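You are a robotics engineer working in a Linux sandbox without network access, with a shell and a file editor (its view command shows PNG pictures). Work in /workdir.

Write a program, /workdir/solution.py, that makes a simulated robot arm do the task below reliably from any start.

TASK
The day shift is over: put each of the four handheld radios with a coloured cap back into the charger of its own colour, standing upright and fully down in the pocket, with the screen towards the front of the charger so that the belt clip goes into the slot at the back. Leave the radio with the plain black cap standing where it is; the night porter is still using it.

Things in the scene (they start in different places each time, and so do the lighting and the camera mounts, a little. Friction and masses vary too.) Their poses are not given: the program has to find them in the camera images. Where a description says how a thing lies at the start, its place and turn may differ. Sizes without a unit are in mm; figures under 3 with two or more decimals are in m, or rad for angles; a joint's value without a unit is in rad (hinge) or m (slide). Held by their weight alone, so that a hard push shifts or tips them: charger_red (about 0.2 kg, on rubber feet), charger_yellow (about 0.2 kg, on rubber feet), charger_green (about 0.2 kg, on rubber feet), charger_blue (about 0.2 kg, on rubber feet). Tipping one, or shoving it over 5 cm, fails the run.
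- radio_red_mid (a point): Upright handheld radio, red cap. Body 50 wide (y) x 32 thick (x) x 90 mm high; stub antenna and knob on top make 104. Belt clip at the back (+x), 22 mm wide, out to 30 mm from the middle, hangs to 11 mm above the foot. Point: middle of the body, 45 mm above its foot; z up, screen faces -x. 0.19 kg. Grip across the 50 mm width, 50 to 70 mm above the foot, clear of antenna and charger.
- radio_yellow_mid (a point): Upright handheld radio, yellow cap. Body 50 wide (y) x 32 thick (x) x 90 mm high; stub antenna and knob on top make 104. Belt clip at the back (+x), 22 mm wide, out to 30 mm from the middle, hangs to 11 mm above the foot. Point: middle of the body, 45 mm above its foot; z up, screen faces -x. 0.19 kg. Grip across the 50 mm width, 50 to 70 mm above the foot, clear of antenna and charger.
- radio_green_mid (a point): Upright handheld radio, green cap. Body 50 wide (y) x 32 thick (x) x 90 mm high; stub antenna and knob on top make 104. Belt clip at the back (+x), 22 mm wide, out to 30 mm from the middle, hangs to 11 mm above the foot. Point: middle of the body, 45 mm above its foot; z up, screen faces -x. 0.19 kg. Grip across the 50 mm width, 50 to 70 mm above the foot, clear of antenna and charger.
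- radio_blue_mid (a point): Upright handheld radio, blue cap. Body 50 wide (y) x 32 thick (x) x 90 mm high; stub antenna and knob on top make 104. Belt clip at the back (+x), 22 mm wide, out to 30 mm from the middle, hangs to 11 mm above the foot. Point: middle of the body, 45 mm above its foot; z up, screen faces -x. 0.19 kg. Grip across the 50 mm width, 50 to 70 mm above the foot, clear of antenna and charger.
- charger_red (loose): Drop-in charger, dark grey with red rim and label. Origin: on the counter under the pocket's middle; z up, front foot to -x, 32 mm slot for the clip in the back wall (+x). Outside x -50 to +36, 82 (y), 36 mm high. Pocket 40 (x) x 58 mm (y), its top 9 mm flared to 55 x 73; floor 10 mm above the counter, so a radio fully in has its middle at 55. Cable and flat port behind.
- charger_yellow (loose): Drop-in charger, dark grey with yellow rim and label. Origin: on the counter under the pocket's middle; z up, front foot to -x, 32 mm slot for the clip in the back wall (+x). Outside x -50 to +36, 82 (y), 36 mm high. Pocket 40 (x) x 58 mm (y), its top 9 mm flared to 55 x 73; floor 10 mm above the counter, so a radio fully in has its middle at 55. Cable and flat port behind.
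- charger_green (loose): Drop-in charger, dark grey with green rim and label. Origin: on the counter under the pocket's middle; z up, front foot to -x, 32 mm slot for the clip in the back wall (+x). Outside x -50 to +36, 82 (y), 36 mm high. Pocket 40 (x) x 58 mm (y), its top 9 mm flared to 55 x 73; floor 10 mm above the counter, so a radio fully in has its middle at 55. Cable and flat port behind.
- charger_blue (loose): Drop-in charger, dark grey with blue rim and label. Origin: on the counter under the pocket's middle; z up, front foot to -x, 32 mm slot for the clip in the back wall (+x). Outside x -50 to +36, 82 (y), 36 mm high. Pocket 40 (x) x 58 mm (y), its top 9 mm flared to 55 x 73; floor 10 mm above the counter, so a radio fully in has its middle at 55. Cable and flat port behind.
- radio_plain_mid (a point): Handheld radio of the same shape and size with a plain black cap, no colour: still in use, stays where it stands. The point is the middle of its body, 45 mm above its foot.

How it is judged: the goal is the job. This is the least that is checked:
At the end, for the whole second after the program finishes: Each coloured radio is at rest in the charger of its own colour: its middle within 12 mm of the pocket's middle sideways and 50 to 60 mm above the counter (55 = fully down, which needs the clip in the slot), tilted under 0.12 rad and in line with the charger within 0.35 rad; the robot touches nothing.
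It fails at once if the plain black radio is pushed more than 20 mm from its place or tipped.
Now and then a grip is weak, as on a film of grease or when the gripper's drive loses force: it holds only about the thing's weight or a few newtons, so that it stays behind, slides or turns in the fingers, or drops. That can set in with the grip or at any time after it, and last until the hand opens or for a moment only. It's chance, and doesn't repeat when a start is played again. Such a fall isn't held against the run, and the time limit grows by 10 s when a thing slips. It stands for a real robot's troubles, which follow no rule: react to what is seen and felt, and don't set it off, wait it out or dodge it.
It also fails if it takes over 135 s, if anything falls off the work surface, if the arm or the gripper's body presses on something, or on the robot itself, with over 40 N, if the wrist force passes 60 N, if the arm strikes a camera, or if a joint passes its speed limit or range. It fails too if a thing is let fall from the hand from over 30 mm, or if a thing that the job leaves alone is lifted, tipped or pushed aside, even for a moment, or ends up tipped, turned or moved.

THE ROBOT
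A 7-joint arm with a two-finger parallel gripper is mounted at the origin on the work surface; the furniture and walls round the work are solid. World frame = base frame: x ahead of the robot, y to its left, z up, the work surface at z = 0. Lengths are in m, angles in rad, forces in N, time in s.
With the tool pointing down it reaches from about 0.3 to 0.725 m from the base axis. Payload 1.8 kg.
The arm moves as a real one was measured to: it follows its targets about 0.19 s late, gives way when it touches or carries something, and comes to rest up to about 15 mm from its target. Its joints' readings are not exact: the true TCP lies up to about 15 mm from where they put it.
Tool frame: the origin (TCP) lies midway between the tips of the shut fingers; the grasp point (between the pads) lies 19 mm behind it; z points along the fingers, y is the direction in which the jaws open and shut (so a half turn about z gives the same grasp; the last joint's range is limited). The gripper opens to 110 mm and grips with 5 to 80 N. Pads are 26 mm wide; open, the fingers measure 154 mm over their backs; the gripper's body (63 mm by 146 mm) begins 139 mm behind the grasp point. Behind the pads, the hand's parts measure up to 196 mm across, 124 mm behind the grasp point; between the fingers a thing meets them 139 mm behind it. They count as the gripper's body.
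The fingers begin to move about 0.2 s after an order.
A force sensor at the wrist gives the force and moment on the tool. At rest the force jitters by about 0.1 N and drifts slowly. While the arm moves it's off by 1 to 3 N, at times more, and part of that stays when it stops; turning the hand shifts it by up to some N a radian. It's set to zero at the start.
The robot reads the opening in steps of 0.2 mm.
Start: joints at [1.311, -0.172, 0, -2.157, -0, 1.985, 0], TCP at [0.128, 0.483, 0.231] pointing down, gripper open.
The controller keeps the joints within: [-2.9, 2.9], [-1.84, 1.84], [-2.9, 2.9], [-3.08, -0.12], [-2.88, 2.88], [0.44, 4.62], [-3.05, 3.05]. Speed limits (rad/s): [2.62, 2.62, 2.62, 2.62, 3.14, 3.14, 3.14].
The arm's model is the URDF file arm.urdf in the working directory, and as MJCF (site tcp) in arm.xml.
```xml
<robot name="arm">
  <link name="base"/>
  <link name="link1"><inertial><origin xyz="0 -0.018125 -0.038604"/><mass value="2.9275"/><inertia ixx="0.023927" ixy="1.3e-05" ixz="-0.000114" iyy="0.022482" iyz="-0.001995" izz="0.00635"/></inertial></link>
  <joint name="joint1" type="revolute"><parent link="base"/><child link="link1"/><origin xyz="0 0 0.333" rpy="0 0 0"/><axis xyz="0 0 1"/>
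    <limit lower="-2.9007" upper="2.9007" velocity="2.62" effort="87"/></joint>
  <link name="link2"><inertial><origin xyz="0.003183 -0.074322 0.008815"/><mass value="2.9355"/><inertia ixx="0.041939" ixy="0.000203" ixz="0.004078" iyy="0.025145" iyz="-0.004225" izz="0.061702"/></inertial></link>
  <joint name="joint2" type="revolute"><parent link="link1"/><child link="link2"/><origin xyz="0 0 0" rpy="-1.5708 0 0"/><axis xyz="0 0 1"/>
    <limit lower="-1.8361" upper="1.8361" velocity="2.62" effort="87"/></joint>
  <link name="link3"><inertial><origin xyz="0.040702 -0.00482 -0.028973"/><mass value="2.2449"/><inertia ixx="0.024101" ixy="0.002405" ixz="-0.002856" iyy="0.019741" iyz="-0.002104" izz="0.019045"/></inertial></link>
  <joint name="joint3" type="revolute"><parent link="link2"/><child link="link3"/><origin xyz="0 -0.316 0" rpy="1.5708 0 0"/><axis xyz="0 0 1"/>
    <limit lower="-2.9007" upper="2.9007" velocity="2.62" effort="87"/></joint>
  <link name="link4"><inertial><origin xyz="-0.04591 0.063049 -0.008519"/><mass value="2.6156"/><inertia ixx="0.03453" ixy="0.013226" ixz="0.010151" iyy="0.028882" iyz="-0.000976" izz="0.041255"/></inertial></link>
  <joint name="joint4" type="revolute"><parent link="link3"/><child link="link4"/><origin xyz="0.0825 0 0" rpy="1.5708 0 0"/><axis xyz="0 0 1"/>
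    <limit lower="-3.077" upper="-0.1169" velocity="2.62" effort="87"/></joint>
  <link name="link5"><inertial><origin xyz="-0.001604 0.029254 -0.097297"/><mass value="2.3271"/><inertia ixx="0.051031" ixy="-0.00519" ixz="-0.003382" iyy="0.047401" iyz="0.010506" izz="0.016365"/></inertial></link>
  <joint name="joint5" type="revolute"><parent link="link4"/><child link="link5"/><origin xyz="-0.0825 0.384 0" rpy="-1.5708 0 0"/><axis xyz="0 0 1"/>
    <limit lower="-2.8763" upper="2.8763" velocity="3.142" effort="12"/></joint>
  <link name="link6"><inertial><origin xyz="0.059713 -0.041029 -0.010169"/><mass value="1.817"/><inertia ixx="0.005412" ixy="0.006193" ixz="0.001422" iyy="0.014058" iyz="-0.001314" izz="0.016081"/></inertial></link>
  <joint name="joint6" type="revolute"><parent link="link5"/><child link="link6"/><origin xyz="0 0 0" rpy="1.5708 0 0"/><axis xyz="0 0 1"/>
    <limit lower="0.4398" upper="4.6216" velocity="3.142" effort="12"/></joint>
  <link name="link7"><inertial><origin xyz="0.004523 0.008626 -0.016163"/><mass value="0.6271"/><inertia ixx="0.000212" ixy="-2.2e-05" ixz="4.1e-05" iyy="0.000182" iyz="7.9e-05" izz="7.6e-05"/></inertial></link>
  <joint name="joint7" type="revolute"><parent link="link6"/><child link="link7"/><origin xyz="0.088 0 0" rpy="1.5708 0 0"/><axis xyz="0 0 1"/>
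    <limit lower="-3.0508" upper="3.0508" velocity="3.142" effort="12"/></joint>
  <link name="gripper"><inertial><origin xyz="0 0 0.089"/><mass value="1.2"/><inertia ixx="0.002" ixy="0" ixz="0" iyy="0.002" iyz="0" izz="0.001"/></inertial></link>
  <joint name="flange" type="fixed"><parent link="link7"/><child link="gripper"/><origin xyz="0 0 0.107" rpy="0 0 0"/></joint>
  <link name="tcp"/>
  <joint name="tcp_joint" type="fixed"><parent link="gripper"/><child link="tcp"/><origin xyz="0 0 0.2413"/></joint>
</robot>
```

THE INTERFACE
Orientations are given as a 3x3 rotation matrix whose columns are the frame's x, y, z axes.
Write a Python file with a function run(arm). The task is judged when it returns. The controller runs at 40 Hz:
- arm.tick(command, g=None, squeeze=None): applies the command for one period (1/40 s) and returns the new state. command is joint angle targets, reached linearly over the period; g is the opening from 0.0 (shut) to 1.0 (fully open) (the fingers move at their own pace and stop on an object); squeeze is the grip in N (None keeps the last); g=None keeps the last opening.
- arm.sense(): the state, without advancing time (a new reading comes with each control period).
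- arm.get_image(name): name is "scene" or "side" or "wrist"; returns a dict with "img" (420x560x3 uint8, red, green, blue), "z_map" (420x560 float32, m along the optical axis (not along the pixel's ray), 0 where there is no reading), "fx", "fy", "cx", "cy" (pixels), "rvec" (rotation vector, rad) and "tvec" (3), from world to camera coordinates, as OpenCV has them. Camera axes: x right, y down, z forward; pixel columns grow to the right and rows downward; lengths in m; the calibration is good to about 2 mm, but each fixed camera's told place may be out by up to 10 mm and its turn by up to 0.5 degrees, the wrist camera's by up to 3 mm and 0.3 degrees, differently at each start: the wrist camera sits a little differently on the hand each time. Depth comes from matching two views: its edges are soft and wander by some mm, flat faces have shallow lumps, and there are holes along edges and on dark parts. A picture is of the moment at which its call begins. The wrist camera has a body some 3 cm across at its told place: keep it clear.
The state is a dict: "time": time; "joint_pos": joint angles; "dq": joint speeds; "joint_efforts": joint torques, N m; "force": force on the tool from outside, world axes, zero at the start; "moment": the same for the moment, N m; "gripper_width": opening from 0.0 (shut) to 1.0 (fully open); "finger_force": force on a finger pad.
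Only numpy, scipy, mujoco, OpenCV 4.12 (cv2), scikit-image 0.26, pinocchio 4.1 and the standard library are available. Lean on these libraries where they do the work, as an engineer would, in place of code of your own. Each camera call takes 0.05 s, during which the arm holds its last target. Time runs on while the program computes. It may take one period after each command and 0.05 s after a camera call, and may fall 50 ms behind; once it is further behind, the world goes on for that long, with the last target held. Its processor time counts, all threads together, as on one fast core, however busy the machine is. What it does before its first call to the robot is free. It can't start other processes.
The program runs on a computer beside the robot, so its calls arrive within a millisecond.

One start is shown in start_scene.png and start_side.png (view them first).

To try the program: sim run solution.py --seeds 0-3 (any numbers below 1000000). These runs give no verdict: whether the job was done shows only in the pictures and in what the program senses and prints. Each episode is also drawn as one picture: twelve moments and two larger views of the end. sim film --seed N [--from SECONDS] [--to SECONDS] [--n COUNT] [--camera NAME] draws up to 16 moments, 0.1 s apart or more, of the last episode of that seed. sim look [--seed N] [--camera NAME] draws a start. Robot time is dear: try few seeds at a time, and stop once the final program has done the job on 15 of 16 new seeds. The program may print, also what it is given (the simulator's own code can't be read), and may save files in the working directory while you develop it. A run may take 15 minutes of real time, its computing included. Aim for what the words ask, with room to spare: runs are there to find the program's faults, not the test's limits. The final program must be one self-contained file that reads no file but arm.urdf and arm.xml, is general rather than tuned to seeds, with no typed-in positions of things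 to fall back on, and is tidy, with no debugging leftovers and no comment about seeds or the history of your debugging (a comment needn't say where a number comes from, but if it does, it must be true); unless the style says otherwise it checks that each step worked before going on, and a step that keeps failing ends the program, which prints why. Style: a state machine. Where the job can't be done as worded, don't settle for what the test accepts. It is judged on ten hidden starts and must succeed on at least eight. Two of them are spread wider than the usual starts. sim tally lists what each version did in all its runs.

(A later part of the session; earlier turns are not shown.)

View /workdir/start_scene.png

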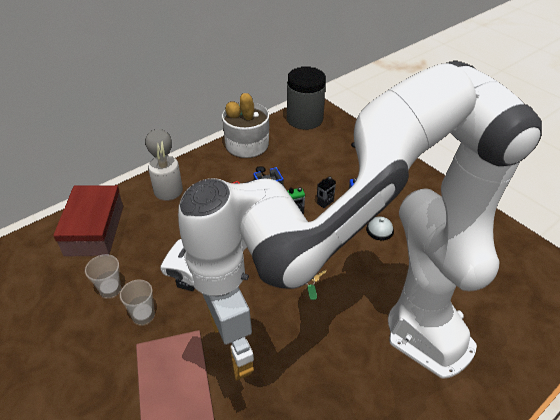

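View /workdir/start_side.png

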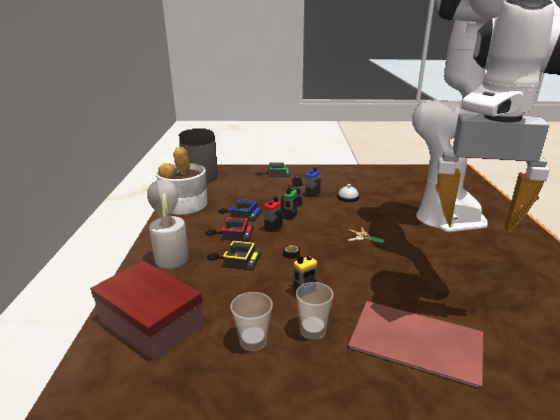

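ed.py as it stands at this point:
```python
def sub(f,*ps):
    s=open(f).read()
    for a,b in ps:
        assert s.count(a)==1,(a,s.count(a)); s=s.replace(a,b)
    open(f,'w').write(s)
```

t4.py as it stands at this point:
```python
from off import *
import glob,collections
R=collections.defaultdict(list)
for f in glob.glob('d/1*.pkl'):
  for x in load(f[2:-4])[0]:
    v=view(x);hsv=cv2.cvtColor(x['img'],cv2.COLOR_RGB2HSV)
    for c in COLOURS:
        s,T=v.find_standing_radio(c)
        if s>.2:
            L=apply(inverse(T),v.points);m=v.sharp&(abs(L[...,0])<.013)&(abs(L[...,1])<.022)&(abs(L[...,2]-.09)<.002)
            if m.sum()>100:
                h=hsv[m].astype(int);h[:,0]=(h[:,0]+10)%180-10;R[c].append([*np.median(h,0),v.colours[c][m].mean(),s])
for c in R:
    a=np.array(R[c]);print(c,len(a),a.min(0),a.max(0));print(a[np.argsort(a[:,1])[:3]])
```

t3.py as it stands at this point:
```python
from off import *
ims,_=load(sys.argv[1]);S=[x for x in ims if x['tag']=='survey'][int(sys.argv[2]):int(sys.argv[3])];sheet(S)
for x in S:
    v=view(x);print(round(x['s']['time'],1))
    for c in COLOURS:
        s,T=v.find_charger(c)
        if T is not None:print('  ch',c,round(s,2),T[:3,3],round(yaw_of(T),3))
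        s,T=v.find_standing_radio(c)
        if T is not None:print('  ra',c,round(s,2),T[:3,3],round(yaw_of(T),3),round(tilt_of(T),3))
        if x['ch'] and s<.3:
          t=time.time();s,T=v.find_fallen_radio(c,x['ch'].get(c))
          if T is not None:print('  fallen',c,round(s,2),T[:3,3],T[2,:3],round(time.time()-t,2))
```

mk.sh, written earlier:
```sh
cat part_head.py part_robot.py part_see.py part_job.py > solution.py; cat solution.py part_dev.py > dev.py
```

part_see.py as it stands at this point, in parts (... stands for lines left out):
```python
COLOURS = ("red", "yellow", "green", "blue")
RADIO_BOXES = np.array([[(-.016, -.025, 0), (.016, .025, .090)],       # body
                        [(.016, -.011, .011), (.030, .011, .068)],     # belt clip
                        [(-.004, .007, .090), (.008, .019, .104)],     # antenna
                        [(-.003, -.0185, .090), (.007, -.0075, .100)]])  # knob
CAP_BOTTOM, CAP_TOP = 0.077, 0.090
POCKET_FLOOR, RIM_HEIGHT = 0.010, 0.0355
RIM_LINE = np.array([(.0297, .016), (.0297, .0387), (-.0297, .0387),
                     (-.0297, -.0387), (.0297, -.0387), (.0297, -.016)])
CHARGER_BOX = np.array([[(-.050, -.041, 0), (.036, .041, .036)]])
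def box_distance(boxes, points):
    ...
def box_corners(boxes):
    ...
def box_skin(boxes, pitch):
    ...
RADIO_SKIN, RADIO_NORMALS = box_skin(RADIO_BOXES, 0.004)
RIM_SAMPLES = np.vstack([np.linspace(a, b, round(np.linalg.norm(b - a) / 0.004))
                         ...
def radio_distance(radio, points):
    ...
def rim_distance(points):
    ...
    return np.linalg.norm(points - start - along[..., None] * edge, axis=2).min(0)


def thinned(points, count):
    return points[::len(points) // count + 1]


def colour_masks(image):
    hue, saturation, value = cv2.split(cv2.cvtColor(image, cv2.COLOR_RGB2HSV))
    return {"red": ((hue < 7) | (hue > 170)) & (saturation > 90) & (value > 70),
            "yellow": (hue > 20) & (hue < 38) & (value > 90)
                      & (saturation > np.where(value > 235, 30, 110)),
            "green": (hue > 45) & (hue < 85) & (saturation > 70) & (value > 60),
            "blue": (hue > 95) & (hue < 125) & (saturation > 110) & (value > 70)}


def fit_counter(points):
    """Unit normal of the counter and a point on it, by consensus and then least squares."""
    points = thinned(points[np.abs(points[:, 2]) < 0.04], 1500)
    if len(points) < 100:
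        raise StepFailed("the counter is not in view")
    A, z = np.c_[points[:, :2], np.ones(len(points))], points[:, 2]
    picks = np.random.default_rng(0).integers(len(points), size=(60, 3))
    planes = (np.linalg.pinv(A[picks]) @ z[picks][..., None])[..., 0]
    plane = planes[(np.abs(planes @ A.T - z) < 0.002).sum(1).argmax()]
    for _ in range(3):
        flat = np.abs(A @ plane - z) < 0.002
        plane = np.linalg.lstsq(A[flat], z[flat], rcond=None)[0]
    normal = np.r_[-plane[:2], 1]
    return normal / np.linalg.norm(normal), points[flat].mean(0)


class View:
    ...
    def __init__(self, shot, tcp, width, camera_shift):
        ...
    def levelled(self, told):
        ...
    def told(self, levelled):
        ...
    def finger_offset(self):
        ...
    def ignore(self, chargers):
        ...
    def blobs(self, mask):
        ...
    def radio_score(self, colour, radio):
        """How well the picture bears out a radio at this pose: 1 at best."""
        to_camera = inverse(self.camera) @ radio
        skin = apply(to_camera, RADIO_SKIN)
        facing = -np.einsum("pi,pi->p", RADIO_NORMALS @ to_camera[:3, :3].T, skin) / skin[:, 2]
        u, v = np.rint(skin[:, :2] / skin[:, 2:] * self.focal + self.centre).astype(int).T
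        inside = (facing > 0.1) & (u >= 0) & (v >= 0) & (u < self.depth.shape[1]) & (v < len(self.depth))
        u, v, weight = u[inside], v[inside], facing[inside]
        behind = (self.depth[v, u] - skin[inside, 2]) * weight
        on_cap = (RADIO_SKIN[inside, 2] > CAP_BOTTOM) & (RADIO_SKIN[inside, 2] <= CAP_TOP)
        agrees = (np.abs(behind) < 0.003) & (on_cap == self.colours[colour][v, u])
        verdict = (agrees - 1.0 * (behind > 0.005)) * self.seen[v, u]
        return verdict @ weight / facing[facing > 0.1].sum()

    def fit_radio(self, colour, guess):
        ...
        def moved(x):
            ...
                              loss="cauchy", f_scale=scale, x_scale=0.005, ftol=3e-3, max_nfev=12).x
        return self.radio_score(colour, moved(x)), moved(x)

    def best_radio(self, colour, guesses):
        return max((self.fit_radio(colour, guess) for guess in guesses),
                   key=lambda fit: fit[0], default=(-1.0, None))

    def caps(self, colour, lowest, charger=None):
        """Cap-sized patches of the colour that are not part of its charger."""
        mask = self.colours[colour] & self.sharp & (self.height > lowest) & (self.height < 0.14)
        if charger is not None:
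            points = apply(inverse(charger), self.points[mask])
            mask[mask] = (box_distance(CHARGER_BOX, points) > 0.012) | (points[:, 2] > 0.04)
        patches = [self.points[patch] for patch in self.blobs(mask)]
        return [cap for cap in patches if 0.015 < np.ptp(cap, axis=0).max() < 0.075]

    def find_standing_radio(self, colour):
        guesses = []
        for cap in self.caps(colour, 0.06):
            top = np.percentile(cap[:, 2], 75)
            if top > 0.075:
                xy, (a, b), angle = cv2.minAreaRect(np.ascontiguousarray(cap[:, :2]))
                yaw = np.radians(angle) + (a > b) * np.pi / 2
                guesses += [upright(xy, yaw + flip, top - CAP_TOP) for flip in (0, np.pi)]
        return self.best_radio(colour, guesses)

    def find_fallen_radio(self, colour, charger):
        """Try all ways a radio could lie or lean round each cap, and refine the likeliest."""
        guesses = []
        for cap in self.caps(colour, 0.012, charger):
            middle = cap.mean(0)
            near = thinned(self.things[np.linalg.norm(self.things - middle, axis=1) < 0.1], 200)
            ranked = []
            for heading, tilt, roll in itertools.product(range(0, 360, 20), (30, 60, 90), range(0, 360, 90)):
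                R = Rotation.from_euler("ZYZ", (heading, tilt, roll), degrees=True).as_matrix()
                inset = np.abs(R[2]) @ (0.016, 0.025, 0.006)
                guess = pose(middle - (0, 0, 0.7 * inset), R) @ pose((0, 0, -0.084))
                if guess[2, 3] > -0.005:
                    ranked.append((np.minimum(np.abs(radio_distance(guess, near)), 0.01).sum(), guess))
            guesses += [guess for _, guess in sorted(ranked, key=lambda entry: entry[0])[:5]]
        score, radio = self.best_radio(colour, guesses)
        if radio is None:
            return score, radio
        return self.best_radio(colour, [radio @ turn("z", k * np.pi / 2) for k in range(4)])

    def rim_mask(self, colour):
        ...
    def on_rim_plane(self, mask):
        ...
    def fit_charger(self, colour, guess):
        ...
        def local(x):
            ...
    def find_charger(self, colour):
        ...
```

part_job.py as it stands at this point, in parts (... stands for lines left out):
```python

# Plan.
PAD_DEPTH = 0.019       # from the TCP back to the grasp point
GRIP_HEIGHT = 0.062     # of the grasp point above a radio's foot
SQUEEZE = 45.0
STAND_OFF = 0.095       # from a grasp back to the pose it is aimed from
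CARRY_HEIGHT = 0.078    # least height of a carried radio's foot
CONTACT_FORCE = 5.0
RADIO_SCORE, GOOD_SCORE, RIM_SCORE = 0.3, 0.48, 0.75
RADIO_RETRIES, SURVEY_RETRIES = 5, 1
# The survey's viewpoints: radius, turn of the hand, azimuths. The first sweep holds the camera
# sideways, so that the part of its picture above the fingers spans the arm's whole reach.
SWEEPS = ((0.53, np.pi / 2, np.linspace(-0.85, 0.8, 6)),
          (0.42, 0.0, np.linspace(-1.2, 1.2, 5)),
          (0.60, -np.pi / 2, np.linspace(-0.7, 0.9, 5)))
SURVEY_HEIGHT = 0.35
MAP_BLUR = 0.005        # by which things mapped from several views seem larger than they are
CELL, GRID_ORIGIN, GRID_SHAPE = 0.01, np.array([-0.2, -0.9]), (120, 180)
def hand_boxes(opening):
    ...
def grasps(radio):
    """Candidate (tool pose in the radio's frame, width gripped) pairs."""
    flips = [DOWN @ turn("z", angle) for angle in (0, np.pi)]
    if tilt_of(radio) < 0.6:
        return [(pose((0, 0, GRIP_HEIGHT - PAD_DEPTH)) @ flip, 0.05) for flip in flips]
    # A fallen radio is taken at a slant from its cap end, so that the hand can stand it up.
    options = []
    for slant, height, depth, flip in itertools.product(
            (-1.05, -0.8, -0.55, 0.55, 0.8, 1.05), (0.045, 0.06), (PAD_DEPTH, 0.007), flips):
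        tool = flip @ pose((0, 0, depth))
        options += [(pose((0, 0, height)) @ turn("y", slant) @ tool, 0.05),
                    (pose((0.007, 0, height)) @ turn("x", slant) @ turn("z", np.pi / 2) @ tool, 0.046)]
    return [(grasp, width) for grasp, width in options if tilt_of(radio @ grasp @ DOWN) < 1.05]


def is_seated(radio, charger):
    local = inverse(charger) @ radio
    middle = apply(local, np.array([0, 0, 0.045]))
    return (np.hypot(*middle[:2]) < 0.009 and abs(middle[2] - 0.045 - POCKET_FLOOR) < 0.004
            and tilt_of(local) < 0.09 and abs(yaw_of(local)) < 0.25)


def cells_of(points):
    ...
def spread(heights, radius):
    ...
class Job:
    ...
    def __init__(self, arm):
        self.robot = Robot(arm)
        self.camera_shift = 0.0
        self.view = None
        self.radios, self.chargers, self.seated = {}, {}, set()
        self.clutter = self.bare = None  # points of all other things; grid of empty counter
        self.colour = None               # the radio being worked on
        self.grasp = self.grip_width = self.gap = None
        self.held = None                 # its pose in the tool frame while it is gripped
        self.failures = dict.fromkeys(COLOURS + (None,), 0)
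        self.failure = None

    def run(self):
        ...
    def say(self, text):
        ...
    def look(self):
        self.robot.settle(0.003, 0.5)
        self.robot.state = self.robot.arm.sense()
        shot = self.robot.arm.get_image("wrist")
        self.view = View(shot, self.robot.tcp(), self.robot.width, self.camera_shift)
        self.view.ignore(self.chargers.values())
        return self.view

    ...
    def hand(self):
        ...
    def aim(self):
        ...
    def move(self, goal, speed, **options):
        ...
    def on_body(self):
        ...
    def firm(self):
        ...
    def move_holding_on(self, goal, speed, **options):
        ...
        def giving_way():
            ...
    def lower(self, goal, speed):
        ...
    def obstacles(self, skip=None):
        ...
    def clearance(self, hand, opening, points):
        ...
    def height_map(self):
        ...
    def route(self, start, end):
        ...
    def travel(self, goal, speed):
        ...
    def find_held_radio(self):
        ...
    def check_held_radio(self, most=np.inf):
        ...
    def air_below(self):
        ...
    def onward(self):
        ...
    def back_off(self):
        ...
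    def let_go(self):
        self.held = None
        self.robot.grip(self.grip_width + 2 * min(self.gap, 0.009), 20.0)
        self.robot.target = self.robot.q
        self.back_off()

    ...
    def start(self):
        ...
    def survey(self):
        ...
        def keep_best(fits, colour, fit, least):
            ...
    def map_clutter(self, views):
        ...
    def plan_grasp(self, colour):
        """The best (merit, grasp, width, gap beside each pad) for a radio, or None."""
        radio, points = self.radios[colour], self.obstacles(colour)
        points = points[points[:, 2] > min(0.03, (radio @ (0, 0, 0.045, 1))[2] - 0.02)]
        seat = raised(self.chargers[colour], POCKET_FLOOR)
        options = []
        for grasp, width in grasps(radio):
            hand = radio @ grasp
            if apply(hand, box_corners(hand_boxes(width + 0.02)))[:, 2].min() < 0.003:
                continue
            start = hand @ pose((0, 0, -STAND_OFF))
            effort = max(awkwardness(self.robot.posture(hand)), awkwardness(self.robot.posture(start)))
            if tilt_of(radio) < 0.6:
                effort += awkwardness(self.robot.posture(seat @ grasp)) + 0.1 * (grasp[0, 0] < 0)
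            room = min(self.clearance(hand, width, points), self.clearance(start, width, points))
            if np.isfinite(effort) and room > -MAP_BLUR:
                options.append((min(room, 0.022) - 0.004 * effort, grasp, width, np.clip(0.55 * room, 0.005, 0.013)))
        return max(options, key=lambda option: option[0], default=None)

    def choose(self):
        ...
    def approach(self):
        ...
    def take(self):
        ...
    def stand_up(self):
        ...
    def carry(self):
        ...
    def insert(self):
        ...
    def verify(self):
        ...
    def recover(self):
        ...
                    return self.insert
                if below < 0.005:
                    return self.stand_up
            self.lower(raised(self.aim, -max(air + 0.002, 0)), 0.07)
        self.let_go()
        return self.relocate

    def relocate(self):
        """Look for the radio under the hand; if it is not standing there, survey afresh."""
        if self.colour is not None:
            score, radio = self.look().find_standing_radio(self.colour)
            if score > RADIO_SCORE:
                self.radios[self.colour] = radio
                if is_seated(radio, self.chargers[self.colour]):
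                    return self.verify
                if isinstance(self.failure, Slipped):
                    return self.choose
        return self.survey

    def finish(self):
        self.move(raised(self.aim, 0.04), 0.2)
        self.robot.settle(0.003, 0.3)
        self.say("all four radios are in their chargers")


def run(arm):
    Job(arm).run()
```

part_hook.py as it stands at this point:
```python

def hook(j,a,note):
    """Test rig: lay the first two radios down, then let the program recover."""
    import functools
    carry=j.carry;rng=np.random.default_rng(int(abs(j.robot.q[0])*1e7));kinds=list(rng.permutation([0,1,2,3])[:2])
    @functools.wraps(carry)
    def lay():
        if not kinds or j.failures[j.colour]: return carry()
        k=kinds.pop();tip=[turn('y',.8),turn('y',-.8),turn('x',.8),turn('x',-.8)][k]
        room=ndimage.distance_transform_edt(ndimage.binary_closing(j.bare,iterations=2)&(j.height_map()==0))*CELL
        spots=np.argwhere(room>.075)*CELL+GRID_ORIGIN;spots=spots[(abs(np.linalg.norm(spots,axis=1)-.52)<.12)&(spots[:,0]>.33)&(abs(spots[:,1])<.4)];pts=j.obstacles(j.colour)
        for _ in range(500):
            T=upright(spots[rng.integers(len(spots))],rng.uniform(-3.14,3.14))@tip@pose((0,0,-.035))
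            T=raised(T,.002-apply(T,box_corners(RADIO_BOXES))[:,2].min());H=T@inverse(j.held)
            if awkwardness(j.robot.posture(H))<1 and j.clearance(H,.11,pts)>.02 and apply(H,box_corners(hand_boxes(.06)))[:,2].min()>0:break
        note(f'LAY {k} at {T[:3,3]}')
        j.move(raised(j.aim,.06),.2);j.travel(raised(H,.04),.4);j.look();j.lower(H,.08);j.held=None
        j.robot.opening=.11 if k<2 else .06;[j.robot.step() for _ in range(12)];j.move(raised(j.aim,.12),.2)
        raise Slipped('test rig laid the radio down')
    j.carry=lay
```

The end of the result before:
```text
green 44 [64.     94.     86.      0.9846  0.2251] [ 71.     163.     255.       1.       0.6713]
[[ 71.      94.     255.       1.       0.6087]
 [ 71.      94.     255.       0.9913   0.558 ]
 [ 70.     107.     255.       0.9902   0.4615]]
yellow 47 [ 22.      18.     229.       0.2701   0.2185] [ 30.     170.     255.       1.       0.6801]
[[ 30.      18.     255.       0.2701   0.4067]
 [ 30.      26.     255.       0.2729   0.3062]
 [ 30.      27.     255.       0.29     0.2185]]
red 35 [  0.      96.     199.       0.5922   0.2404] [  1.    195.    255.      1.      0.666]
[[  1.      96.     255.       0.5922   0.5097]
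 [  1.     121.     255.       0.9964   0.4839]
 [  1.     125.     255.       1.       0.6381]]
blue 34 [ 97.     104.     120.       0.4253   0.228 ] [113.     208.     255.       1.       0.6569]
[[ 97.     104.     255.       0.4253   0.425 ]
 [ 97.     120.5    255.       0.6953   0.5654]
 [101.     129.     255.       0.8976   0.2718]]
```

```bash
cd /workdir; python3 - <<'E'
from ed import sub
s=open('part_see.py').read()
i=s.index("def colour_masks");j=s.index("def fit_counter")
s=s[:i]+'''def colour_masks(image):
    """Pixels of each colour (paler where the picture is overexposed), and those glare turns white."""
    hue, saturation, value = cv2.split(cv2.cvtColor(image, cv2.COLOR_RGB2HSV))
    bright = value > 245

    def vivid(usual, overexposed):
        return (value > 55) & (saturation > np.where(bright, overexposed, usual))

    return {"red": ((hue < 7) | (hue > 170)) & vivid(90, 55),
            "yellow": (hue > 18) & (hue < 38) & (value > 90) & vivid(100, 10),
            "green": (hue > 45) & (hue < 86) & vivid(70, 40),
            "blue": (hue > 88) & (hue < 125) & vivid(105, 55),
            "glare": bright & (saturation < 35)}


'''+s[j:]
open('part_see.py','w').write(s)
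sub('part_see.py',
('''        agrees = (np.abs(behind) < 0.003) & (on_cap == self.colours[colour][v, u])
''','''        there = np.abs(behind) < 0.003
        agrees = there & ((on_cap == self.colours[colour][v, u]) | self.colours["glare"][v, u])
        if (agrees & on_cap).sum() <= 0.4 * (there & on_cap).sum():
            return -1.0
'''),
('''            mask[mask] = (box''','''            mask[mask] = (box'''),
('''    def caps(self, colour, lowest, charger=None):
        """Cap-sized patches of the colour that are not part of its charger."""
        mask = self.colours[colour] & self.sharp & (self.height > lowest) & (self.height < 0.14)
''','''    def caps(self, coloured, lowest, charger=None):
        """Cap-sized patches of the coloured pixels that are not part of the charger."""
        mask = coloured & self.sharp & (self.height > lowest) & (self.height < 0.14)
'''),
("self.caps(colour, 0.06)","self.caps(self.colours[colour], 0.06)"),
("self.caps(colour, 0.012, charger)",'self.caps(self.colours[colour] & ~self.colours["glare"], 0.012, charger)'))
E
sh mk.sh; python3 t4.py; python3 t3.py 14998 0 21 | grep -v '^[0-9]' | awk '{print $1,$2,$3}' | sort | awk '{k=$1" "$2; a[k]=a[k]" "$3} END{for(k in a)print k,a[k]}'; mv d/*.txt old;  sim run devlay.py --seeds 5-7; tail -n 100 d/*.txt | grep -v '>take\|>verify\|>insert\|>choose'
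```

```text
green 44 [64.     94.     86.      0.9851  0.2251] [ 71.     163.     255.       1.       0.6713]
[[ 71.      94.     255.       1.       0.6087]
 [ 71.      94.     255.       0.9913   0.5524]
 [ 70.     107.     255.       0.9941   0.4615]]
yellow 47 [ 22.      18.     229.       0.9052   0.224 ] [ 30.     170.     255.       1.       0.6822]
[[ 30.      18.     255.       0.9052   0.5312]
 [ 30.      26.     255.       1.       0.5021]
 [ 30.      27.     255.       0.992    0.4347]]
red 35 [  0.      96.     199.       0.9889   0.2404] [  1.     195.     255.       1.       0.6599]
[[  1.      96.     255.       0.998    0.5624]
 [  1.     121.     255.       1.       0.4839]
 [  1.     125.     255.       1.       0.6381]]
blue 34 [ 97.     104.     120.       0.9566   0.3248] [113.     208.     255.       1.       0.6525]
[[ 97.     104.     255.       0.9566   0.5558]
 [ 97.     120.5    255.       1.       0.6301]
 [101.     129.     255.       0.9983   0.3335]]
ra green  -1.0 0.32 0.47 0.48 0.49 0.51 0.54 0.55 0.56 0.62
fallen yellow  -0.32 0.19
ra red  0.42 0.48 0.5 0.57 0.59 0.59
ch blue  0.75 0.75 1.0 1.0 1.0
fallen green  0.04
ch green  0.98 0.99 1.0 1.0 1.0
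ra blue  0.0 0.09 0.33 0.46 0.55 0.56 0.59 0.61 0.62
fallen red  0.39 0.49 0.54 0.65
ra yellow  0.19 0.35 0.44 0.44 0.45 0.47 0.47 0.52 0.58 0.59 0.61 0.61
fallen blue  -0.36
ch yellow  0.7 0.75 1.0 1.0
ch red  0.74 0.77 0.99 1.0 1.0 1.0 1.0 1.0 1.0 1.0
seed 5: ran (131.6 s, 3.88 s of it while the program computed)
  peaks (forces smoothed over 0.04 s; joint_speed as a share of its limit): {'wrist_N': 5.15, 'joint_speed': 0.67}
  printed:
      21.4 s  carry (red): test rig laid the radio down
      36.1 s  take (blue): the grip gave way
      50.7 s  the blue radio is in its charger
      64.2 s  carry (green): test rig laid the radio down
      70.1 s  take (green): the grip gave way
      86.5 s  the green radio is in its charger
     114.9 s  the red radio is in its charger
     129.1 s  the yellow radio is in its charger
     130.2 s  all four radios are in their chargers
    saved 15226
seed 6: ran (97.42 s, 0.62 s of it while the program computed)
  peaks (forces smoothed over 0.04 s; joint_speed as a share of its limit): {'wrist_N': 6.55, 'joint_speed': 0.65}
  printed:
      22.4 s  carry (red): test rig laid the radio down
      37.0 s  the red radio is in its charger
      49.4 s  carry (yellow): test rig laid the radio down
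      65.5 s  the yellow radio is in its charger
      80.6 s  the blue radio is in its charger
      95.1 s  the green radio is in its charger
      96.0 s  all four radios are in their chargers
    saved 15202
seed 7: stopped at 135.01 s: out of time (135.01 s, 3.8 s of it while the program computed)
  peaks (forces smoothed over 0.04 s; joint_speed as a share of its limit): {'wrist_N': 5.45, 'joint_speed': 0.66}
  printed:
      20.2 s  carry (blue): test rig laid the radio down
      42.9 s  carry (yellow): test rig laid the radio down
      67.0 s  the green radio is in its charger
      72.6 s  take (blue): the grip gave way
     113.0 s  the yellow radio is in its charger
     126.8 s  the red radio is in its charger
     126.8 s  choose (all radios): there is no room to grip: blue
    saved 15229
seed 5 drawn, picture: /workdir/pics/film_11_5.png
seed 6 drawn, picture: /workdir/pics/film_11_6.png
seed 7 drawn, picture: /workdir/pics/film_11_7.png
3 run
==> d/15202.txt <==
  0.03 >survey None
  8.72 >approach red
 12.18   radio [ 0.4379 -0.2308 -0.0004] yaw=-3.09 tilt=0.001 gap=0.0130 flip=1.0 sc=0.63 q=[-0.46 -0.12 -0.01 -2.34 -0.04  2.25  2.64]
 15.32   held d=2.2 p=[-1.7318 -1.4454 43.1331] tilt=0.006 w=47.7 sc=0.60
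 15.32 LAY 3 at [0.4659 0.3306 0.0199]
 20.80   lower err=[ 2.7329  0.9675  1.0368 -0.9208 -4.8207  4.4337] Fmax=[0.7 0.6 1.1] Fend=[-0.1 -0.1  0.2]
 22.40 >recover red
 22.40 >relocate red
 22.90 >approach red
 25.22   radio [ 0.4779  0.3074 -0.0004] yaw=0.60 tilt=0.003 gap=0.0130 flip=1.0 sc=0.60 q=[ 0.59  0.08 -0.01 -2.09 -0.01  2.19 -0.02]
 28.37   held d=1.8 p=[ 1.8085 -1.4642 42.451 ] tilt=0.008 w=47.9 sc=0.61
 28.37 >carry red
 31.62   held d=0.5 p=[ 1.7659 -1.6912 42.5747] tilt=0.003 w=47.9 sc=0.60
 34.92   lower err=[ 0.0429  0.0084 -1.5863 -0.7961  0.846  -1.9711] Fmax=[0.7 0.6 1.8] Fend=[0.  0.1 0.4]
 36.97   seat [-0.5734  0.0037  9.9804] tilt=0.011 yaw=0.034 chmove=[-0.591  -0.0189] share=0.75 sc=0.59
 36.97 >approach yellow
 39.12   radio [ 0.5509  0.0352 -0.0004] yaw=1.06 tilt=0.014 gap=0.0130 flip=1.0 sc=0.58 q=[ 0.07  0.04 -0.01 -2.14 -0.02  2.2  -0.99]
 42.27   held d=1.2 p=[ 0.3676 -0.6358 42.5816] tilt=0.007 w=47.9 sc=0.63
 42.27 LAY 2 at [ 0.3656 -0.3541  0.0199]
 47.79   lower err=[ 0.6124 -0.8282  1.9536 -2.1504 -1.7896  1.2654] Fmax=[0.6 0.4 1. ] Fend=[ 0.2 -0.1  0.6]
 49.39 >recover yellow
 49.39 >relocate yellow
 49.64 >approach yellow
 52.42   radio [ 0.3449 -0.3482 -0.0004] yaw=1.33 tilt=0.010 gap=0.0130 flip=1.0 sc=0.60 q=[-0.78 -0.14  0.   -2.35 -0.02  2.23 -2.1 ]
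 55.82   held d=1.0 p=[-0.3363  0.3257 42.622 ] tilt=0.007 w=47.9 sc=0.62
 55.82 >carry yellow
 60.12   held d=0.6 p=[-0.6708 -0.4883 42.7198] tilt=0.005 w=47.9 sc=0.60
 63.57   lower err=[-0.192   0.6031 -1.8972  1.8639  1.4345 -0.918 ] Fmax=[0.9 0.6 2.8] Fend=[ 0.2 -0.1  1.3]
 65.52   seat [ 0.4263 -0.9936  9.8288] tilt=0.007 yaw=0.010 chmove=[-0.8587  0.0637] share=0.75 sc=0.63
 65.52 >approach blue
 68.04   radio [ 0.4772 -0.0082 -0.0004] yaw=-1.91 tilt=0.013 gap=0.0130 flip=1.0 sc=0.62 q=[-0.01 -0.2  -0.01 -2.42 -0.03  2.25  1.91]
 71.19   held d=1.4 p=[-0.7677 -0.485  42.7912] tilt=0.001 w=48.1 sc=0.62
 71.19 >carry blue
 75.19   held d=4.4 p=[-1.6401 -0.6944 47.1614] tilt=0.016 w=47.7 sc=0.61
 78.57   lower err=[ 0.0302  0.3582 -2.0318  1.4149  0.1109 -0.2252] Fmax=[1.  0.8 4.4] Fend=[0.1 0.1 1.8]
 80.57   seat [-0.214   0.0017  9.8604] tilt=0.015 yaw=0.014 chmove=[-0.4919  0.5224] share=0.76 sc=0.65
 80.57 >approach green
 82.99   radio [ 0.5113 -0.2068 -0.0005] yaw=-1.33 tilt=0.005 gap=0.0130 flip=1.0 sc=0.57 q=[-0.37  0.04 -0.   -2.15 -0.03  2.22  0.96]
 86.14   held d=2.1 p=[-0.8247 -1.5452 43.6342] tilt=0.006 w=47.7 sc=0.58
 86.14 >carry green
 89.82   held d=0.2 p=[-0.9734 -1.6419 43.7534] tilt=0.006 w=47.7 sc=0.61
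 93.07   lower err=[ 0.2314  0.0611 -1.833   0.2149  0.3498  0.2519] Fmax=[0.8 0.6 2.8] Fend=[-0.3 -0.   0.6]
 95.07   seat [-0.3447 -0.6668  9.9053] tilt=0.006 yaw=0.012 chmove=[-0.6923 -0.0773] share=0.74 sc=0.65
 95.07 >finish None

==> d/15226.txt <==
  0.03 >survey None
  8.68 >approach red
 11.04   radio [ 0.4467 -0.3882  0.    ] yaw=1.10 tilt=0.005 gap=0.0130 flip=1.0 sc=0.61 q=[-0.71  0.15  0.   -2.   -0.03  2.17 -1.79]
 14.19   held d=2.6 p=[ 0.8132 -3.0091 42.6403] tilt=0.013 w=47.9 sc=0.59
 14.19 LAY 0 at [0.3893 0.2458 0.0159]
 19.82   lower err=[-0.2721  0.6592 -0.1769 -3.0433 -2.4872 -0.7872] Fmax=[0.6 0.5 0.6] Fend=[ 0.4 -0.1  0.4]
 21.42 >recover red
 21.42 >relocate red
 21.44 >survey red
 30.38 >approach blue
 33.65   radio [ 0.5223 -0.1572 -0.0001] yaw=0.57 tilt=0.007 gap=0.0130 flip=1.0 sc=0.60 q=[-0.29  0.03  0.   -2.16 -0.04  2.21 -0.84]
 36.08 >recover blue
 36.12   held d=2.1 p=[ 2.1705  0.1981 42.2016] tilt=0.010 w=49.1 sc=0.64
 36.58   lower err=[-0.9831  0.2345 -1.6043  0.6248  2.6396  0.0454] Fmax=[0.5 0.5 1.8] Fend=[-0.  -0.4  0.7]
 38.23 >relocate blue
 38.25 >approach blue
 39.56   radio [ 0.5221 -0.1559  0.    ] yaw=0.55 tilt=0.013 gap=0.0130 flip=1.0 sc=0.66 q=[-0.28  0.04  0.   -2.16 -0.01  2.2  -0.82]
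 42.71   held d=2.2 p=[ 2.1669 -0.7467 42.0479] tilt=0.012 w=47.7 sc=0.61
 42.71 >carry blue
 45.46   held d=0.3 p=[ 2.1895 -1.0784 42.0699] tilt=0.014 w=47.7 sc=0.58
 48.78   lower err=[-0.8725 -0.1748 -2.316  -0.0419  2.3682 -0.3938] Fmax=[0.7 0.6 3.2] Fend=[-0.5  0.1  1.8]
 50.68   seat [ 0.2711 -1.7234 10.3507] tilt=0.002 yaw=-0.026 chmove=[-0.6408  0.0906] share=0.77 sc=0.65
 50.68 >approach green
 53.94   radio [ 0.3103  0.3148 -0.0001] yaw=-1.63 tilt=0.006 gap=0.0130 flip=1.0 sc=0.64 q=[ 0.81 -0.26 -0.   -2.5  -0.02  2.26  2.44]
 57.09   held d=1.9 p=[-1.6935 -1.4715 42.1527] tilt=0.005 w=47.7 sc=0.58
 57.09 LAY 2 at [0.3272 0.3394 0.0199]
 62.62   lower err=[  2.6956  -1.6588   0.9915  -6.3573 -10.4854   5.522 ] Fmax=[0.7 0.6 1.3] Fend=[-0.1  0.2  0.5]
 64.22 >recover green
 64.22 >relocate green
 64.24 >approach green
 67.41   radio [ 0.3077  0.3362 -0.    ] yaw=1.99 tilt=0.002 gap=0.0130 flip=1.0 sc=0.61 q=[ 0.84 -0.24 -0.01 -2.47 -0.03  2.25 -1.14]
 70.11 >recover green
 70.16   held d=2.8 p=[ 2.0584 -1.8521 42.0763] tilt=0.010 w=48.6 sc=0.63
 70.78   lower err=[-0.9362 -1.0511 -1.5938 -2.868   2.4889  0.0575] Fmax=[0.7 0.7 4.2] Fend=[0.4 0.1 1.8]
 72.43 >relocate green
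 72.46 >approach green
 73.76   radio [0.3078 0.3367 0.0001] yaw=1.99 tilt=0.008 gap=0.0130 flip=1.0 sc=0.61 q=[ 0.83 -0.23  0.01 -2.46 -0.01  2.25 -1.15]
 77.16   held d=2.8 p=[ 1.4778 -1.4184 42.4539] tilt=0.011 w=47.7 sc=0.61
 77.16 >carry green
 81.43   held d=0.3 p=[ 1.5688 -1.481  42.5257] tilt=0.016 w=47.7 sc=0.60
 84.38   lower err=[ 0.2095 -0.5668 -2.281  -0.986  -0.9619 -3.0928] Fmax=[2.2 1.  9.9] Fend=[-2.2 -1.   9.9]
 86.53   seat [-0.9296 -1.8331 10.4264] tilt=0.003 yaw=-0.002 chmove=[-0.3494  0.341 ] share=0.77 sc=0.69
 86.53 >approach red
 90.38   radio [0.4145 0.2634 0.0296] yaw=0.61 tilt=1.565 gap=0.0113 flip=0.5 sc=0.69 q=[ 0.59  0.84  0.   -1.01 -0.04  1.35 -0.  ]
 93.35   held d=1.0 p=[-50.5113  -0.2757  22.6895] tilt=1.042 w=47.4 sc=0.70
 93.35 >stand_up red
 97.10   held d=0.3 p=[-50.6595  -0.7683  22.5953] tilt=1.043 w=47.4 sc=0.65
 99.00   lower err=[ 1.4812 -1.6395 -2.9801 -0.8465 -7.2481  6.4832] Fmax=[2.1 0.5 6.1] Fend=[0.6 0.  6.1]
100.65 >approach red
103.30   radio [0.3623 0.3554 0.0001] yaw=3.12 tilt=0.007 gap=0.0130 flip=1.0 sc=0.60 q=[ 0.78 -0.09 -0.   -2.3  -0.03  2.24 -2.32]
106.70   held d=1.8 p=[-0.4852 -1.702  42.0272] tilt=0.004 w=47.7 sc=0.58
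106.70 >carry red
109.88   held d=0.9 p=[-0.716  -0.9508 42.0676] tilt=0.007 w=47.7 sc=0.63
112.90   lower err=[-0.8383 -0.5874 -2.2742 -1.0364  1.451  -0.768 ] Fmax=[1.  1.  7.5] Fend=[-1.  -0.1  7.5]
114.92   seat [ 0.6637 -1.5878 10.3734] tilt=0.009 yaw=-0.017 chmove=[-0.6136  0.0643] share=0.77 sc=0.64
114.92 >approach yellow
117.95   radio [ 0.5123  0.0854 -0.    ] yaw=-0.89 tilt=0.013 gap=0.0077 flip=1.0 sc=0.65 q=[ 0.17 -0.05 -0.01 -2.28 -0.02  2.25  1.06]
121.08   held d=2.0 p=[-0.949  -1.8104 43.1912] tilt=0.006 w=47.9 sc=0.59
121.08 >carry yellow
124.50   held d=0.1 p=[-0.9327 -1.9337 43.1485] tilt=0.004 w=47.9 sc=0.58
127.42   lower err=[ 0.5088  0.1887 -2.4845  0.5089 -0.6653 -1.4268] Fmax=[1.  1.  6.1] Fend=[-0.7 -0.8  6.1]
129.10   seat [ 0.7367 -2.4011 10.2462] tilt=0.009 yaw=-0.000 chmove=[-0.5284 -0.2678] share=0.78 sc=0.62
129.10 >finish None

==> d/15229.txt <==
  0.03 >survey None
  8.79 >approach blue
 11.46   radio [ 0.3856 -0.2871 -0.0005] yaw=2.36 tilt=0.014 gap=0.0130 flip=-1.0 sc=0.60 q=[-0.62 -0.15 -0.01 -2.36 -0.04  2.22  0.17]
 14.61   held d=1.6 p=[ 1.7589  0.9625 43.0879] tilt=0.006 w=47.9 sc=0.62
 14.61 LAY 1 at [ 0.425  -0.3677  0.0135]
 18.63   lower err=[ 0.6588  0.4444  1.6832 -0.8028 -3.7526  1.1839] Fmax=[1.  0.6 1.1] Fend=[ 0.1 -0.2  0.6]
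 20.23 >recover blue
 20.23 >relocate blue
 20.73 >survey blue
 30.15 >approach yellow
 33.42   radio [ 0.444   0.0108 -0.0005] yaw=1.43 tilt=0.011 gap=0.0130 flip=1.0 sc=0.63 q=[ 0.01 -0.26  0.01 -2.49  0.02  2.24 -1.41]
 36.57   held d=1.7 p=[ 1.222  -0.2637 43.6379] tilt=0.005 w=47.9 sc=0.61
 36.57 LAY 0 at [0.3494 0.4044 0.0159]
 41.34   lower err=[ 1.6178  1.3866  1.9114  4.9696 -4.2527 -0.0262] Fmax=[0.6 1.  1.3] Fend=[-0.1 -0.3 -0.1]
 42.94 >recover yellow
 42.94 >relocate yellow
 43.39 >survey yellow
 52.64 >approach green
 56.30   radio [ 0.5339 -0.2437 -0.0005] yaw=2.45 tilt=0.022 gap=0.0130 flip=-1.0 sc=0.65 q=[-0.42  0.16  0.   -1.97 -0.05  2.14  0.3 ]
 59.45   held d=2.0 p=[ 2.3097  1.6026 43.0017] tilt=0.010 w=47.9 sc=0.59
 59.45 >carry green
 62.38   held d=1.2 p=[ 2.2677  0.1134 42.9907] tilt=0.009 w=47.9 sc=0.56
 65.35   lower err=[ 0.0426 -0.0948 -1.2895  0.0462 -0.0453  0.4822] Fmax=[1.2 0.7 5.8] Fend=[-1.2  0.7  5.8]
 67.03   seat [ 0.6299 -1.1578  9.7474] tilt=0.013 yaw=0.007 chmove=[-0.367   0.3851] share=0.90 sc=0.61
 67.03 >approach blue
 69.94   radio [ 0.4298 -0.3707  0.0156] yaw=0.08 tilt=1.571 gap=0.0130 flip=-0.5 sc=0.66 q=[-0.86 -0.13 -0.2  -2.58  0.86  2.53  1.3 ]
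 72.62 >recover blue
 72.74   held d=2.5 p=[-53.5859   1.1964  23.3333] tilt=1.030 w=48.4 sc=0.68
 73.19   lower err=[-0.495   0.3217 -1.5301  0.0556  3.0323  2.9241] Fmax=[0.4 0.3 1.1] Fend=[-0.1 -0.1 -0.2]
 74.84 >relocate blue
 74.87 >survey blue
 84.34 >approach yellow
 88.17   radio [0.3748 0.389  0.0295] yaw=-0.62 tilt=1.568 gap=0.0130 flip=0.5 sc=0.66 q=[ 0.44  0.38 -0.05 -1.79  0.47  1.86  0.81]
 91.75   held d=0.7 p=[-52.8074  -0.6998  22.9075] tilt=1.040 w=47.2 sc=0.68
 91.75 >stand_up yellow
 95.17   held d=0.5 p=[-53.0384  -1.5382  22.6713] tilt=1.045 w=47.2 sc=0.63
 97.05   lower err=[ 0.5018  1.9131 -2.003   4.8469 -0.6592 -1.3545] Fmax=[0.6 1.5 6.7] Fend=[-0.4  0.6  6.7]
 98.70 >approach yellow
100.72   radio [ 0.3102  0.3076 -0.0005] yaw=-1.59 tilt=0.015 gap=0.0130 flip=1.0 sc=0.60 q=[ 0.79 -0.33  0.   -2.56 -0.01  2.27  2.39]
104.12   held d=1.4 p=[ 0.1049 -1.078  42.173 ] tilt=0.006 w=47.7 sc=0.60
104.12 >carry yellow
108.03   held d=0.6 p=[ 0.1703 -0.8256 42.2797] tilt=0.012 w=47.7 sc=0.58
110.97   lower err=[ 0.9382 -0.4049 -1.6812 -0.9135 -2.0481 -1.9054] Fmax=[1.5 0.6 5.4] Fend=[-1.5 -0.4  5.4]
113.05   seat [-1.4686 -0.0751  9.8893] tilt=0.013 yaw=0.011 chmove=[-0.4185  0.3518] share=0.76 sc=0.62
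113.05 >approach red
115.58   radio [ 0.4107  0.2222 -0.0004] yaw=-2.33 tilt=0.019 gap=0.0050 flip=-1.0 sc=0.63 q=[ 0.52 -0.18  0.   -2.4  -0.03  2.23 -0.27]
118.67   held d=1.9 p=[ 1.1017  0.3056 43.89  ] tilt=0.005 w=47.7 sc=0.62
118.67 >carry red
121.55   held d=0.4 p=[ 1.2222  0.4935 44.018 ] tilt=0.007 w=47.7 sc=0.60
124.83   lower err=[ 0.3982 -0.6051 -1.6217 -2.5264 -0.8207  0.7117] Fmax=[1.1 0.6 3.6] Fend=[-0.3  0.1  0.2]
126.75   seat [-0.2365  0.7858  9.8611] tilt=0.017 yaw=0.011 chmove=[-0.3032  0.1519] share=0.90 sc=0.61
126.75 >recover None
126.75 >relocate None
126.75 >survey None
```

```bash
cd /workdir; python3 - <<'E'
from ed import sub
s=open('part_job.py').read()
def between(a,b,new):
    global s
    i=s.index(a);j=s.index(b,i);s=s[:i]+new+s[j:]
between("    options = []\n    for slant","def is_seated",'''    options = []
    for slant, height, flip in itertools.product((-1.05, -0.8, -0.55, 0.55, 0.8, 1.05), (0.045, 0.06), flips):
        across_width = pose((0, 0, height)) @ turn("y", slant) @ flip
        across_clip = pose((0.007, 0, height)) @ turn("x", slant) @ turn("z", np.pi / 2) @ flip
        for grasp, width in ((across_width, 0.05), (across_clip, 0.046)):
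            hand = radio @ grasp
            if tilt_of(hand @ DOWN) < 1.05:
                lowest = apply(hand, box_corners(hand_boxes(width + 0.02)))[:, 2].min()
                depth = min(PAD_DEPTH, (lowest - TIP_CLEARANCE) / -hand[2, 2])
                if depth > -0.002:
                    options.append((grasp @ pose((0, 0, depth)), width))
    return options


''')
between("    def relocate","    def finish",'''    def relocate(self):
        """Look for the radio below the hand, from close by and from higher up, or else survey afresh."""
        if self.colour is None:
            return self.survey
        charger = self.chargers[self.colour]
        score, radio = self.look().find_standing_radio(self.colour)
        if score > RADIO_SCORE and is_seated(radio, charger):
            self.radios[self.colour] = radio
            return self.verify
        if not isinstance(self.failure, Slipped):
            return self.survey
        if score < GOOD_SCORE:
            score, radio = self.view.find_fallen_radio(self.colour, charger)
        if score < GOOD_SCORE:
            self.move(raised(self.aim, 0.15), 0.3)
            score, radio = max(self.look().find_standing_radio(self.colour),
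                               self.view.find_fallen_radio(self.colour, charger), key=lambda fit: fit[0])
        if score < GOOD_SCORE:
            return self.survey
        self.radios[self.colour] = radio
        return self.choose

''')
open('part_job.py','w').write(s)
sub('part_job.py',
('''            if apply(hand, box_corners(hand_boxes(width + 0.02)))[:, 2].min() < 0.003:
                continue
''',''),
("CONTACT_FORCE = 5.0","TIP_CLEARANCE = 0.004   # of the fingertips above the counter\nCONTACT_FORCE = 5.0"),
("        self.robot.settle(0.003, 0.5)\n        self.robot.state","        self.robot.settle(0.02, 0.25)\n        self.robot.state"),
('''        self.held = None
        self.robot.grip(self.grip_width + 2 * min(self.gap, 0.009), 20.0)
''','''        self.held = None
        points = self.obstacles(self.colour)
        room = self.clearance(self.hand, self.grip_width, points[points[:, 2] > self.hand[2, 3] - 0.005])
        self.robot.grip(self.grip_width + 2 * np.clip(0.55 * room, 0.005, 0.009), 20.0)
'''))
sub('part_hook.py',("permutation([0,1,2,3])[:2])","permutation([1,2,3])[:1])"),("j.robot.opening=.11 if k<2 else .06;","j.robot.opening=.11;"),("turn('x',.8),turn('x',-.8)","turn('x',.9),turn('x',-.9)"),("hand_boxes(.06)))[:,2].min()>0","hand_boxes(.06)))[:,2].min()>-.012"),("[j.robot.step() for _ in range(12)];j.move(raised(j.aim,.12),.2)","[j.robot.step() for _ in range(16)];j.move(raised(j.aim,.12) if k<2 else j.aim@pose((0,0,-.08)),.2);j.move(raised(j.aim,max(0,.14-j.aim[2,3])),.2)"),("lay the first two radios","lay the first radio"),("kinds=list(rng.permutation([1,2,3])[:1])","kinds=[int(open('kind.txt').read())]"))
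E
sh mk.sh; mv d/*.txt old; echo 1 > kind.txt; sim run devlay.py --seeds 7-8; tail -n 100 d/*.txt | grep -v '>take\|>verify\|>insert\|>choose'
```

```text
seed 7: ran (100.17 s, 1.74 s of it while the program computed)
  peaks (forces smoothed over 0.04 s; joint_speed as a share of its limit): {'wrist_N': 5.08, 'joint_speed': 0.65}
  printed:
      20.1 s  carry (blue): test rig laid the radio down
      41.7 s  the green radio is in its charger
      55.5 s  the yellow radio is in its charger
      84.6 s  the blue radio is in its charger
      97.7 s  the red radio is in its charger
      98.8 s  all four radios are in their chargers
    saved 15356
seed 8: ran (93.12 s, 1.18 s of it while the program computed)
  peaks (forces smoothed over 0.04 s; joint_speed as a share of its limit): {'wrist_N': 6.79, 'joint_speed': 0.65}
  printed:
      19.6 s  carry (red): test rig laid the radio down
      34.5 s  the green radio is in its charger
      48.9 s  the blue radio is in its charger
      75.8 s  the red radio is in its charger
      90.6 s  the yellow radio is in its charger
      91.7 s  all four radios are in their chargers
    saved 15352
seed 7 drawn, picture: /workdir/pics/film_13_7.png
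seed 8 drawn, picture: /workdir/pics/film_13_8.png
2 run
==> d/15352.txt <==
  0.03 >survey None
  7.54 >approach red
  9.87   radio [ 0.4244 -0.3369 -0.0003] yaw=-1.00 tilt=0.015 gap=0.0130 flip=1.0 sc=0.62 q=[-0.66 -0.01  0.   -2.21 -0.03  2.24  0.36]
 13.02   held d=1.3 p=[-1.1067 -1.1004 42.6745] tilt=0.017 w=47.7 sc=0.62
 13.02 LAY 1 at [ 0.4316 -0.2278  0.0135]
 17.49   lower err=[ 1.0363  0.1029  0.1865 -1.2352 -0.1865 -1.228 ] Fmax=[0.5 0.7 0.9] Fend=[ 0.2 -0.1  0.2]
 19.57 >recover red
 19.57 >relocate red
 19.59 >approach green
 22.51   radio [ 0.4207 -0.1346 -0.0006] yaw=2.68 tilt=0.015 gap=0.0130 flip=-1.0 sc=0.65 q=[-0.28 -0.27 -0.01 -2.49 -0.05  2.24  0.21]
 25.91   held d=1.6 p=[ 2.3487  0.9621 42.3388] tilt=0.004 w=47.9 sc=0.61
 25.91 >carry green
 29.63   held d=0.4 p=[ 2.7589  0.8505 42.5692] tilt=0.011 w=47.9 sc=0.62
 32.78   lower err=[-0.9717 -0.5097 -1.6918 -0.4542  1.1675 -0.1647] Fmax=[0.9 1.2 3.6] Fend=[-0.2 -0.1  1.3]
 34.46   seat [1.0306 0.8716 9.9728] tilt=0.017 yaw=0.004 chmove=[-0.385  -0.1583] share=0.89 sc=0.65
 34.46 >approach blue
 37.98   radio [ 0.4684 -0.0279 -0.0006] yaw=-2.12 tilt=0.009 gap=0.0130 flip=1.0 sc=0.61 q=[-0.05 -0.21  0.   -2.43 -0.03  2.25  2.1 ]
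 41.38   held d=1.9 p=[-1.3077 -0.6779 42.4898] tilt=0.007 w=47.7 sc=0.61
 41.38 >carry blue
 44.28   held d=0.3 p=[-1.0951 -0.3925 42.6194] tilt=0.002 w=47.7 sc=0.58
 47.23   lower err=[ 0.8676 -0.0623 -1.625  -1.3463 -1.9142 -0.3526] Fmax=[1.9 0.9 5.3] Fend=[-1.9  0.6  5.3]
 48.91   seat [-1.3444  0.7908  9.9718] tilt=0.015 yaw=0.017 chmove=[-0.6842  0.4334] share=0.77 sc=0.56
 48.91 >approach red
 51.85   radio [ 0.4333 -0.2269  0.0155] yaw=1.11 tilt=1.567 gap=0.0130 flip=0.5 sc=0.66 q=[-0.87  0.2  -0.08 -2.11  0.52  2.   -2.35]
 55.25   held d=0.6 p=[52.0145  4.3988 23.2424] tilt=1.049 w=47.2 sc=0.69
 55.25 >stand_up red
 59.10   held d=1.6 p=[53.3746  0.9984 23.6452] tilt=1.051 w=47.2 sc=0.70
 60.90   lower err=[ 0.6368  0.3713 -2.0211 -0.8499 -2.6572 -3.3325] Fmax=[6.9 1.1 7.3] Fend=[ 6.9 -1.1  7.3]
 62.55 >approach red
 65.00   radio [ 0.4069 -0.2597 -0.0004] yaw=-0.03 tilt=0.010 gap=0.0130 flip=1.0 sc=0.62 q=[-0.55 -0.18  0.   -2.41 -0.02  2.26 -0.51]
 68.40   held d=2.3 p=[ 1.1621 -2.492  42.5269] tilt=0.018 w=47.7 sc=0.58
 68.40 >carry red
 71.20   held d=0.1 p=[ 1.3998 -1.8048 42.5103] tilt=0.007 w=47.7 sc=0.58
 74.15   lower err=[ 0.8738  0.3847 -1.4313  0.7465 -2.1772 -0.3881] Fmax=[ 3.2  0.5 10.9] Fend=[-3.2  0.1 10.9]
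 75.83   seat [-1.2554 -1.5439  9.9092] tilt=0.003 yaw=0.003 chmove=[-0.5351 -0.3255] share=0.77 sc=0.60
 75.83 >approach yellow
 78.20   radio [ 0.4422  0.4203 -0.0004] yaw=0.66 tilt=0.007 gap=0.0098 flip=1.0 sc=0.64 q=[ 0.76  0.21  0.01 -1.92 -0.04  2.15  0.12]
 81.33   held d=1.5 p=[ 1.0863 -0.8684 42.7975] tilt=0.004 w=47.7 sc=0.61
 81.33 >carry yellow
 85.75   held d=0.1 p=[ 1.192  -1.1805 42.8252] tilt=0.005 w=47.7 sc=0.59
 88.95   lower err=[-0.1011 -0.0524 -1.9491 -0.1518  1.5468 -0.5658] Fmax=[0.9 0.6 4.5] Fend=[ 0.1 -0.1  1.2]
 90.62   seat [-0.0776 -0.7839 10.0199] tilt=0.013 yaw=-0.002 chmove=[-0.1931  0.5357] share=0.79 sc=0.61
 90.62 >finish None

==> d/15356.txt <==
  0.03 >survey None
  7.53 >approach blue
  9.73   radio [ 0.3868 -0.2866 -0.0005] yaw=2.36 tilt=0.007 gap=0.0130 flip=-1.0 sc=0.61 q=[-0.63 -0.16  0.   -2.39 -0.01  2.24  0.17]
 13.13   held d=2.1 p=[ 1.9015  1.574  42.2812] tilt=0.004 w=47.9 sc=0.60
 13.13 LAY 1 at [0.4715 0.367  0.0135]
 18.01   lower err=[ 0.258   0.3145  1.8812  3.747  -1.0785 -0.0027] Fmax=[0.9 0.7 1.6] Fend=[-0.   0.1  0.9]
 20.08 >recover blue
 20.08 >relocate blue
 21.52 >survey blue
 28.44 >approach green
 31.01   radio [ 0.5362 -0.2424 -0.0006] yaw=2.45 tilt=0.005 gap=0.0130 flip=-1.0 sc=0.61 q=[-0.42  0.16  0.   -1.99 -0.03  2.17  0.3 ]
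 34.16   held d=1.6 p=[ 0.9972  1.4362 42.7974] tilt=0.002 w=47.7 sc=0.59
 34.16 >carry green
 37.11   held d=1.0 p=[ 0.9327  0.1663 42.8751] tilt=0.007 w=47.7 sc=0.55
 40.06   lower err=[-0.0333 -0.8524 -1.383  -1.8237 -0.0225  1.7677] Fmax=[2.1 1.4 9.1] Fend=[-2.1  1.4  9.1]
 41.73   seat [0.397  1.3581 9.815 ] tilt=0.014 yaw=0.017 chmove=[-0.3058  0.4239] share=0.89 sc=0.58
 41.73 >approach yellow
 45.08   radio [ 0.4427  0.0109 -0.0005] yaw=1.42 tilt=0.008 gap=0.0130 flip=1.0 sc=0.62 q=[ 0.03 -0.27  0.   -2.49 -0.01  2.24 -1.4 ]
 48.23   held d=1.9 p=[ 1.602  -0.1393 43.1045] tilt=0.004 w=47.7 sc=0.61
 48.23 >carry yellow
 50.52   held d=1.3 p=[ 1.5024 -2.0029 43.0962] tilt=0.008 w=47.7 sc=0.59
 53.80   lower err=[-0.1594 -0.3893 -1.6235 -0.823   1.1693 -3.4988] Fmax=[0.8 0.7 2.2] Fend=[ 0.2 -0.   1.3]
 55.48   seat [-0.7204 -1.4904  9.7643] tilt=0.008 yaw=0.023 chmove=[-0.6244 -0.0161] share=0.76 sc=0.64
 55.48 >approach blue
 58.91   radio [0.476  0.362  0.0155] yaw=-0.55 tilt=1.570 gap=0.0130 flip=-0.5 sc=0.68 q=[ 1.02  0.19  0.06 -2.15 -0.7   2.21 -1.04]
 62.31   held d=1.0 p=[-51.4643   0.6607  24.4758] tilt=1.043 w=47.6 sc=0.63
 62.31 >stand_up blue
 65.81   held d=0.5 p=[-51.7095   0.783   24.3988] tilt=1.045 w=47.6 sc=0.64
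 67.78   lower err=[ 0.7355 -0.4333 -2.4638  2.3683 -2.4331  2.4286] Fmax=[3.7 0.7 6.8] Fend=[ 1.4 -0.2  6.8]
 69.43 >approach blue
 72.66   radio [ 0.2093  0.3785 -0.0005] yaw=0.01 tilt=0.021 gap=0.0130 flip=1.0 sc=0.62 q=[ 1.07 -0.33  0.   -2.56 -0.04  2.27  1.1 ]
 75.98   held d=1.4 p=[-1.0392 -0.1355 42.9084] tilt=0.012 w=48.1 sc=0.63
 75.98 >carry blue
 79.66   held d=0.6 p=[-1.3768 -0.8245 42.8986] tilt=0.017 w=48.1 sc=0.58
 82.93   lower err=[-0.2152 -0.062  -1.7275 -1.079   1.5962 -0.6155] Fmax=[1.5 0.6 4.2] Fend=[-0.1 -0.2  0.9]
 84.61   seat [ 1.0533 -0.6526  9.7654] tilt=0.012 yaw=-0.001 chmove=[-0.6036  0.2543] share=0.76 sc=0.61
 84.61 >approach red
 87.06   radio [ 0.4102  0.2251 -0.0006] yaw=-2.35 tilt=0.006 gap=0.0050 flip=1.0 sc=0.57 q=[ 0.51 -0.21 -0.   -2.43 -0.03  2.25  2.87]
 90.16   held d=1.9 p=[-1.5776 -1.8407 42.4728] tilt=0.015 w=47.7 sc=0.59
 90.16 >carry red
 93.06   held d=0.1 p=[-1.3963 -1.7778 42.5406] tilt=0.013 w=47.7 sc=0.57
 96.01   lower err=[ 0.3775 -0.2956 -1.3633 -0.53   -0.7358 -0.364 ] Fmax=[ 2.4  2.2 12.9] Fend=[-2.4 -2.2 12.9]
 97.68   seat [ 0.5605 -0.4572  9.7934] tilt=0.009 yaw=-0.002 chmove=[-0.3951 -0.1934] share=0.77 sc=0.64
 97.68 >finish None
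```

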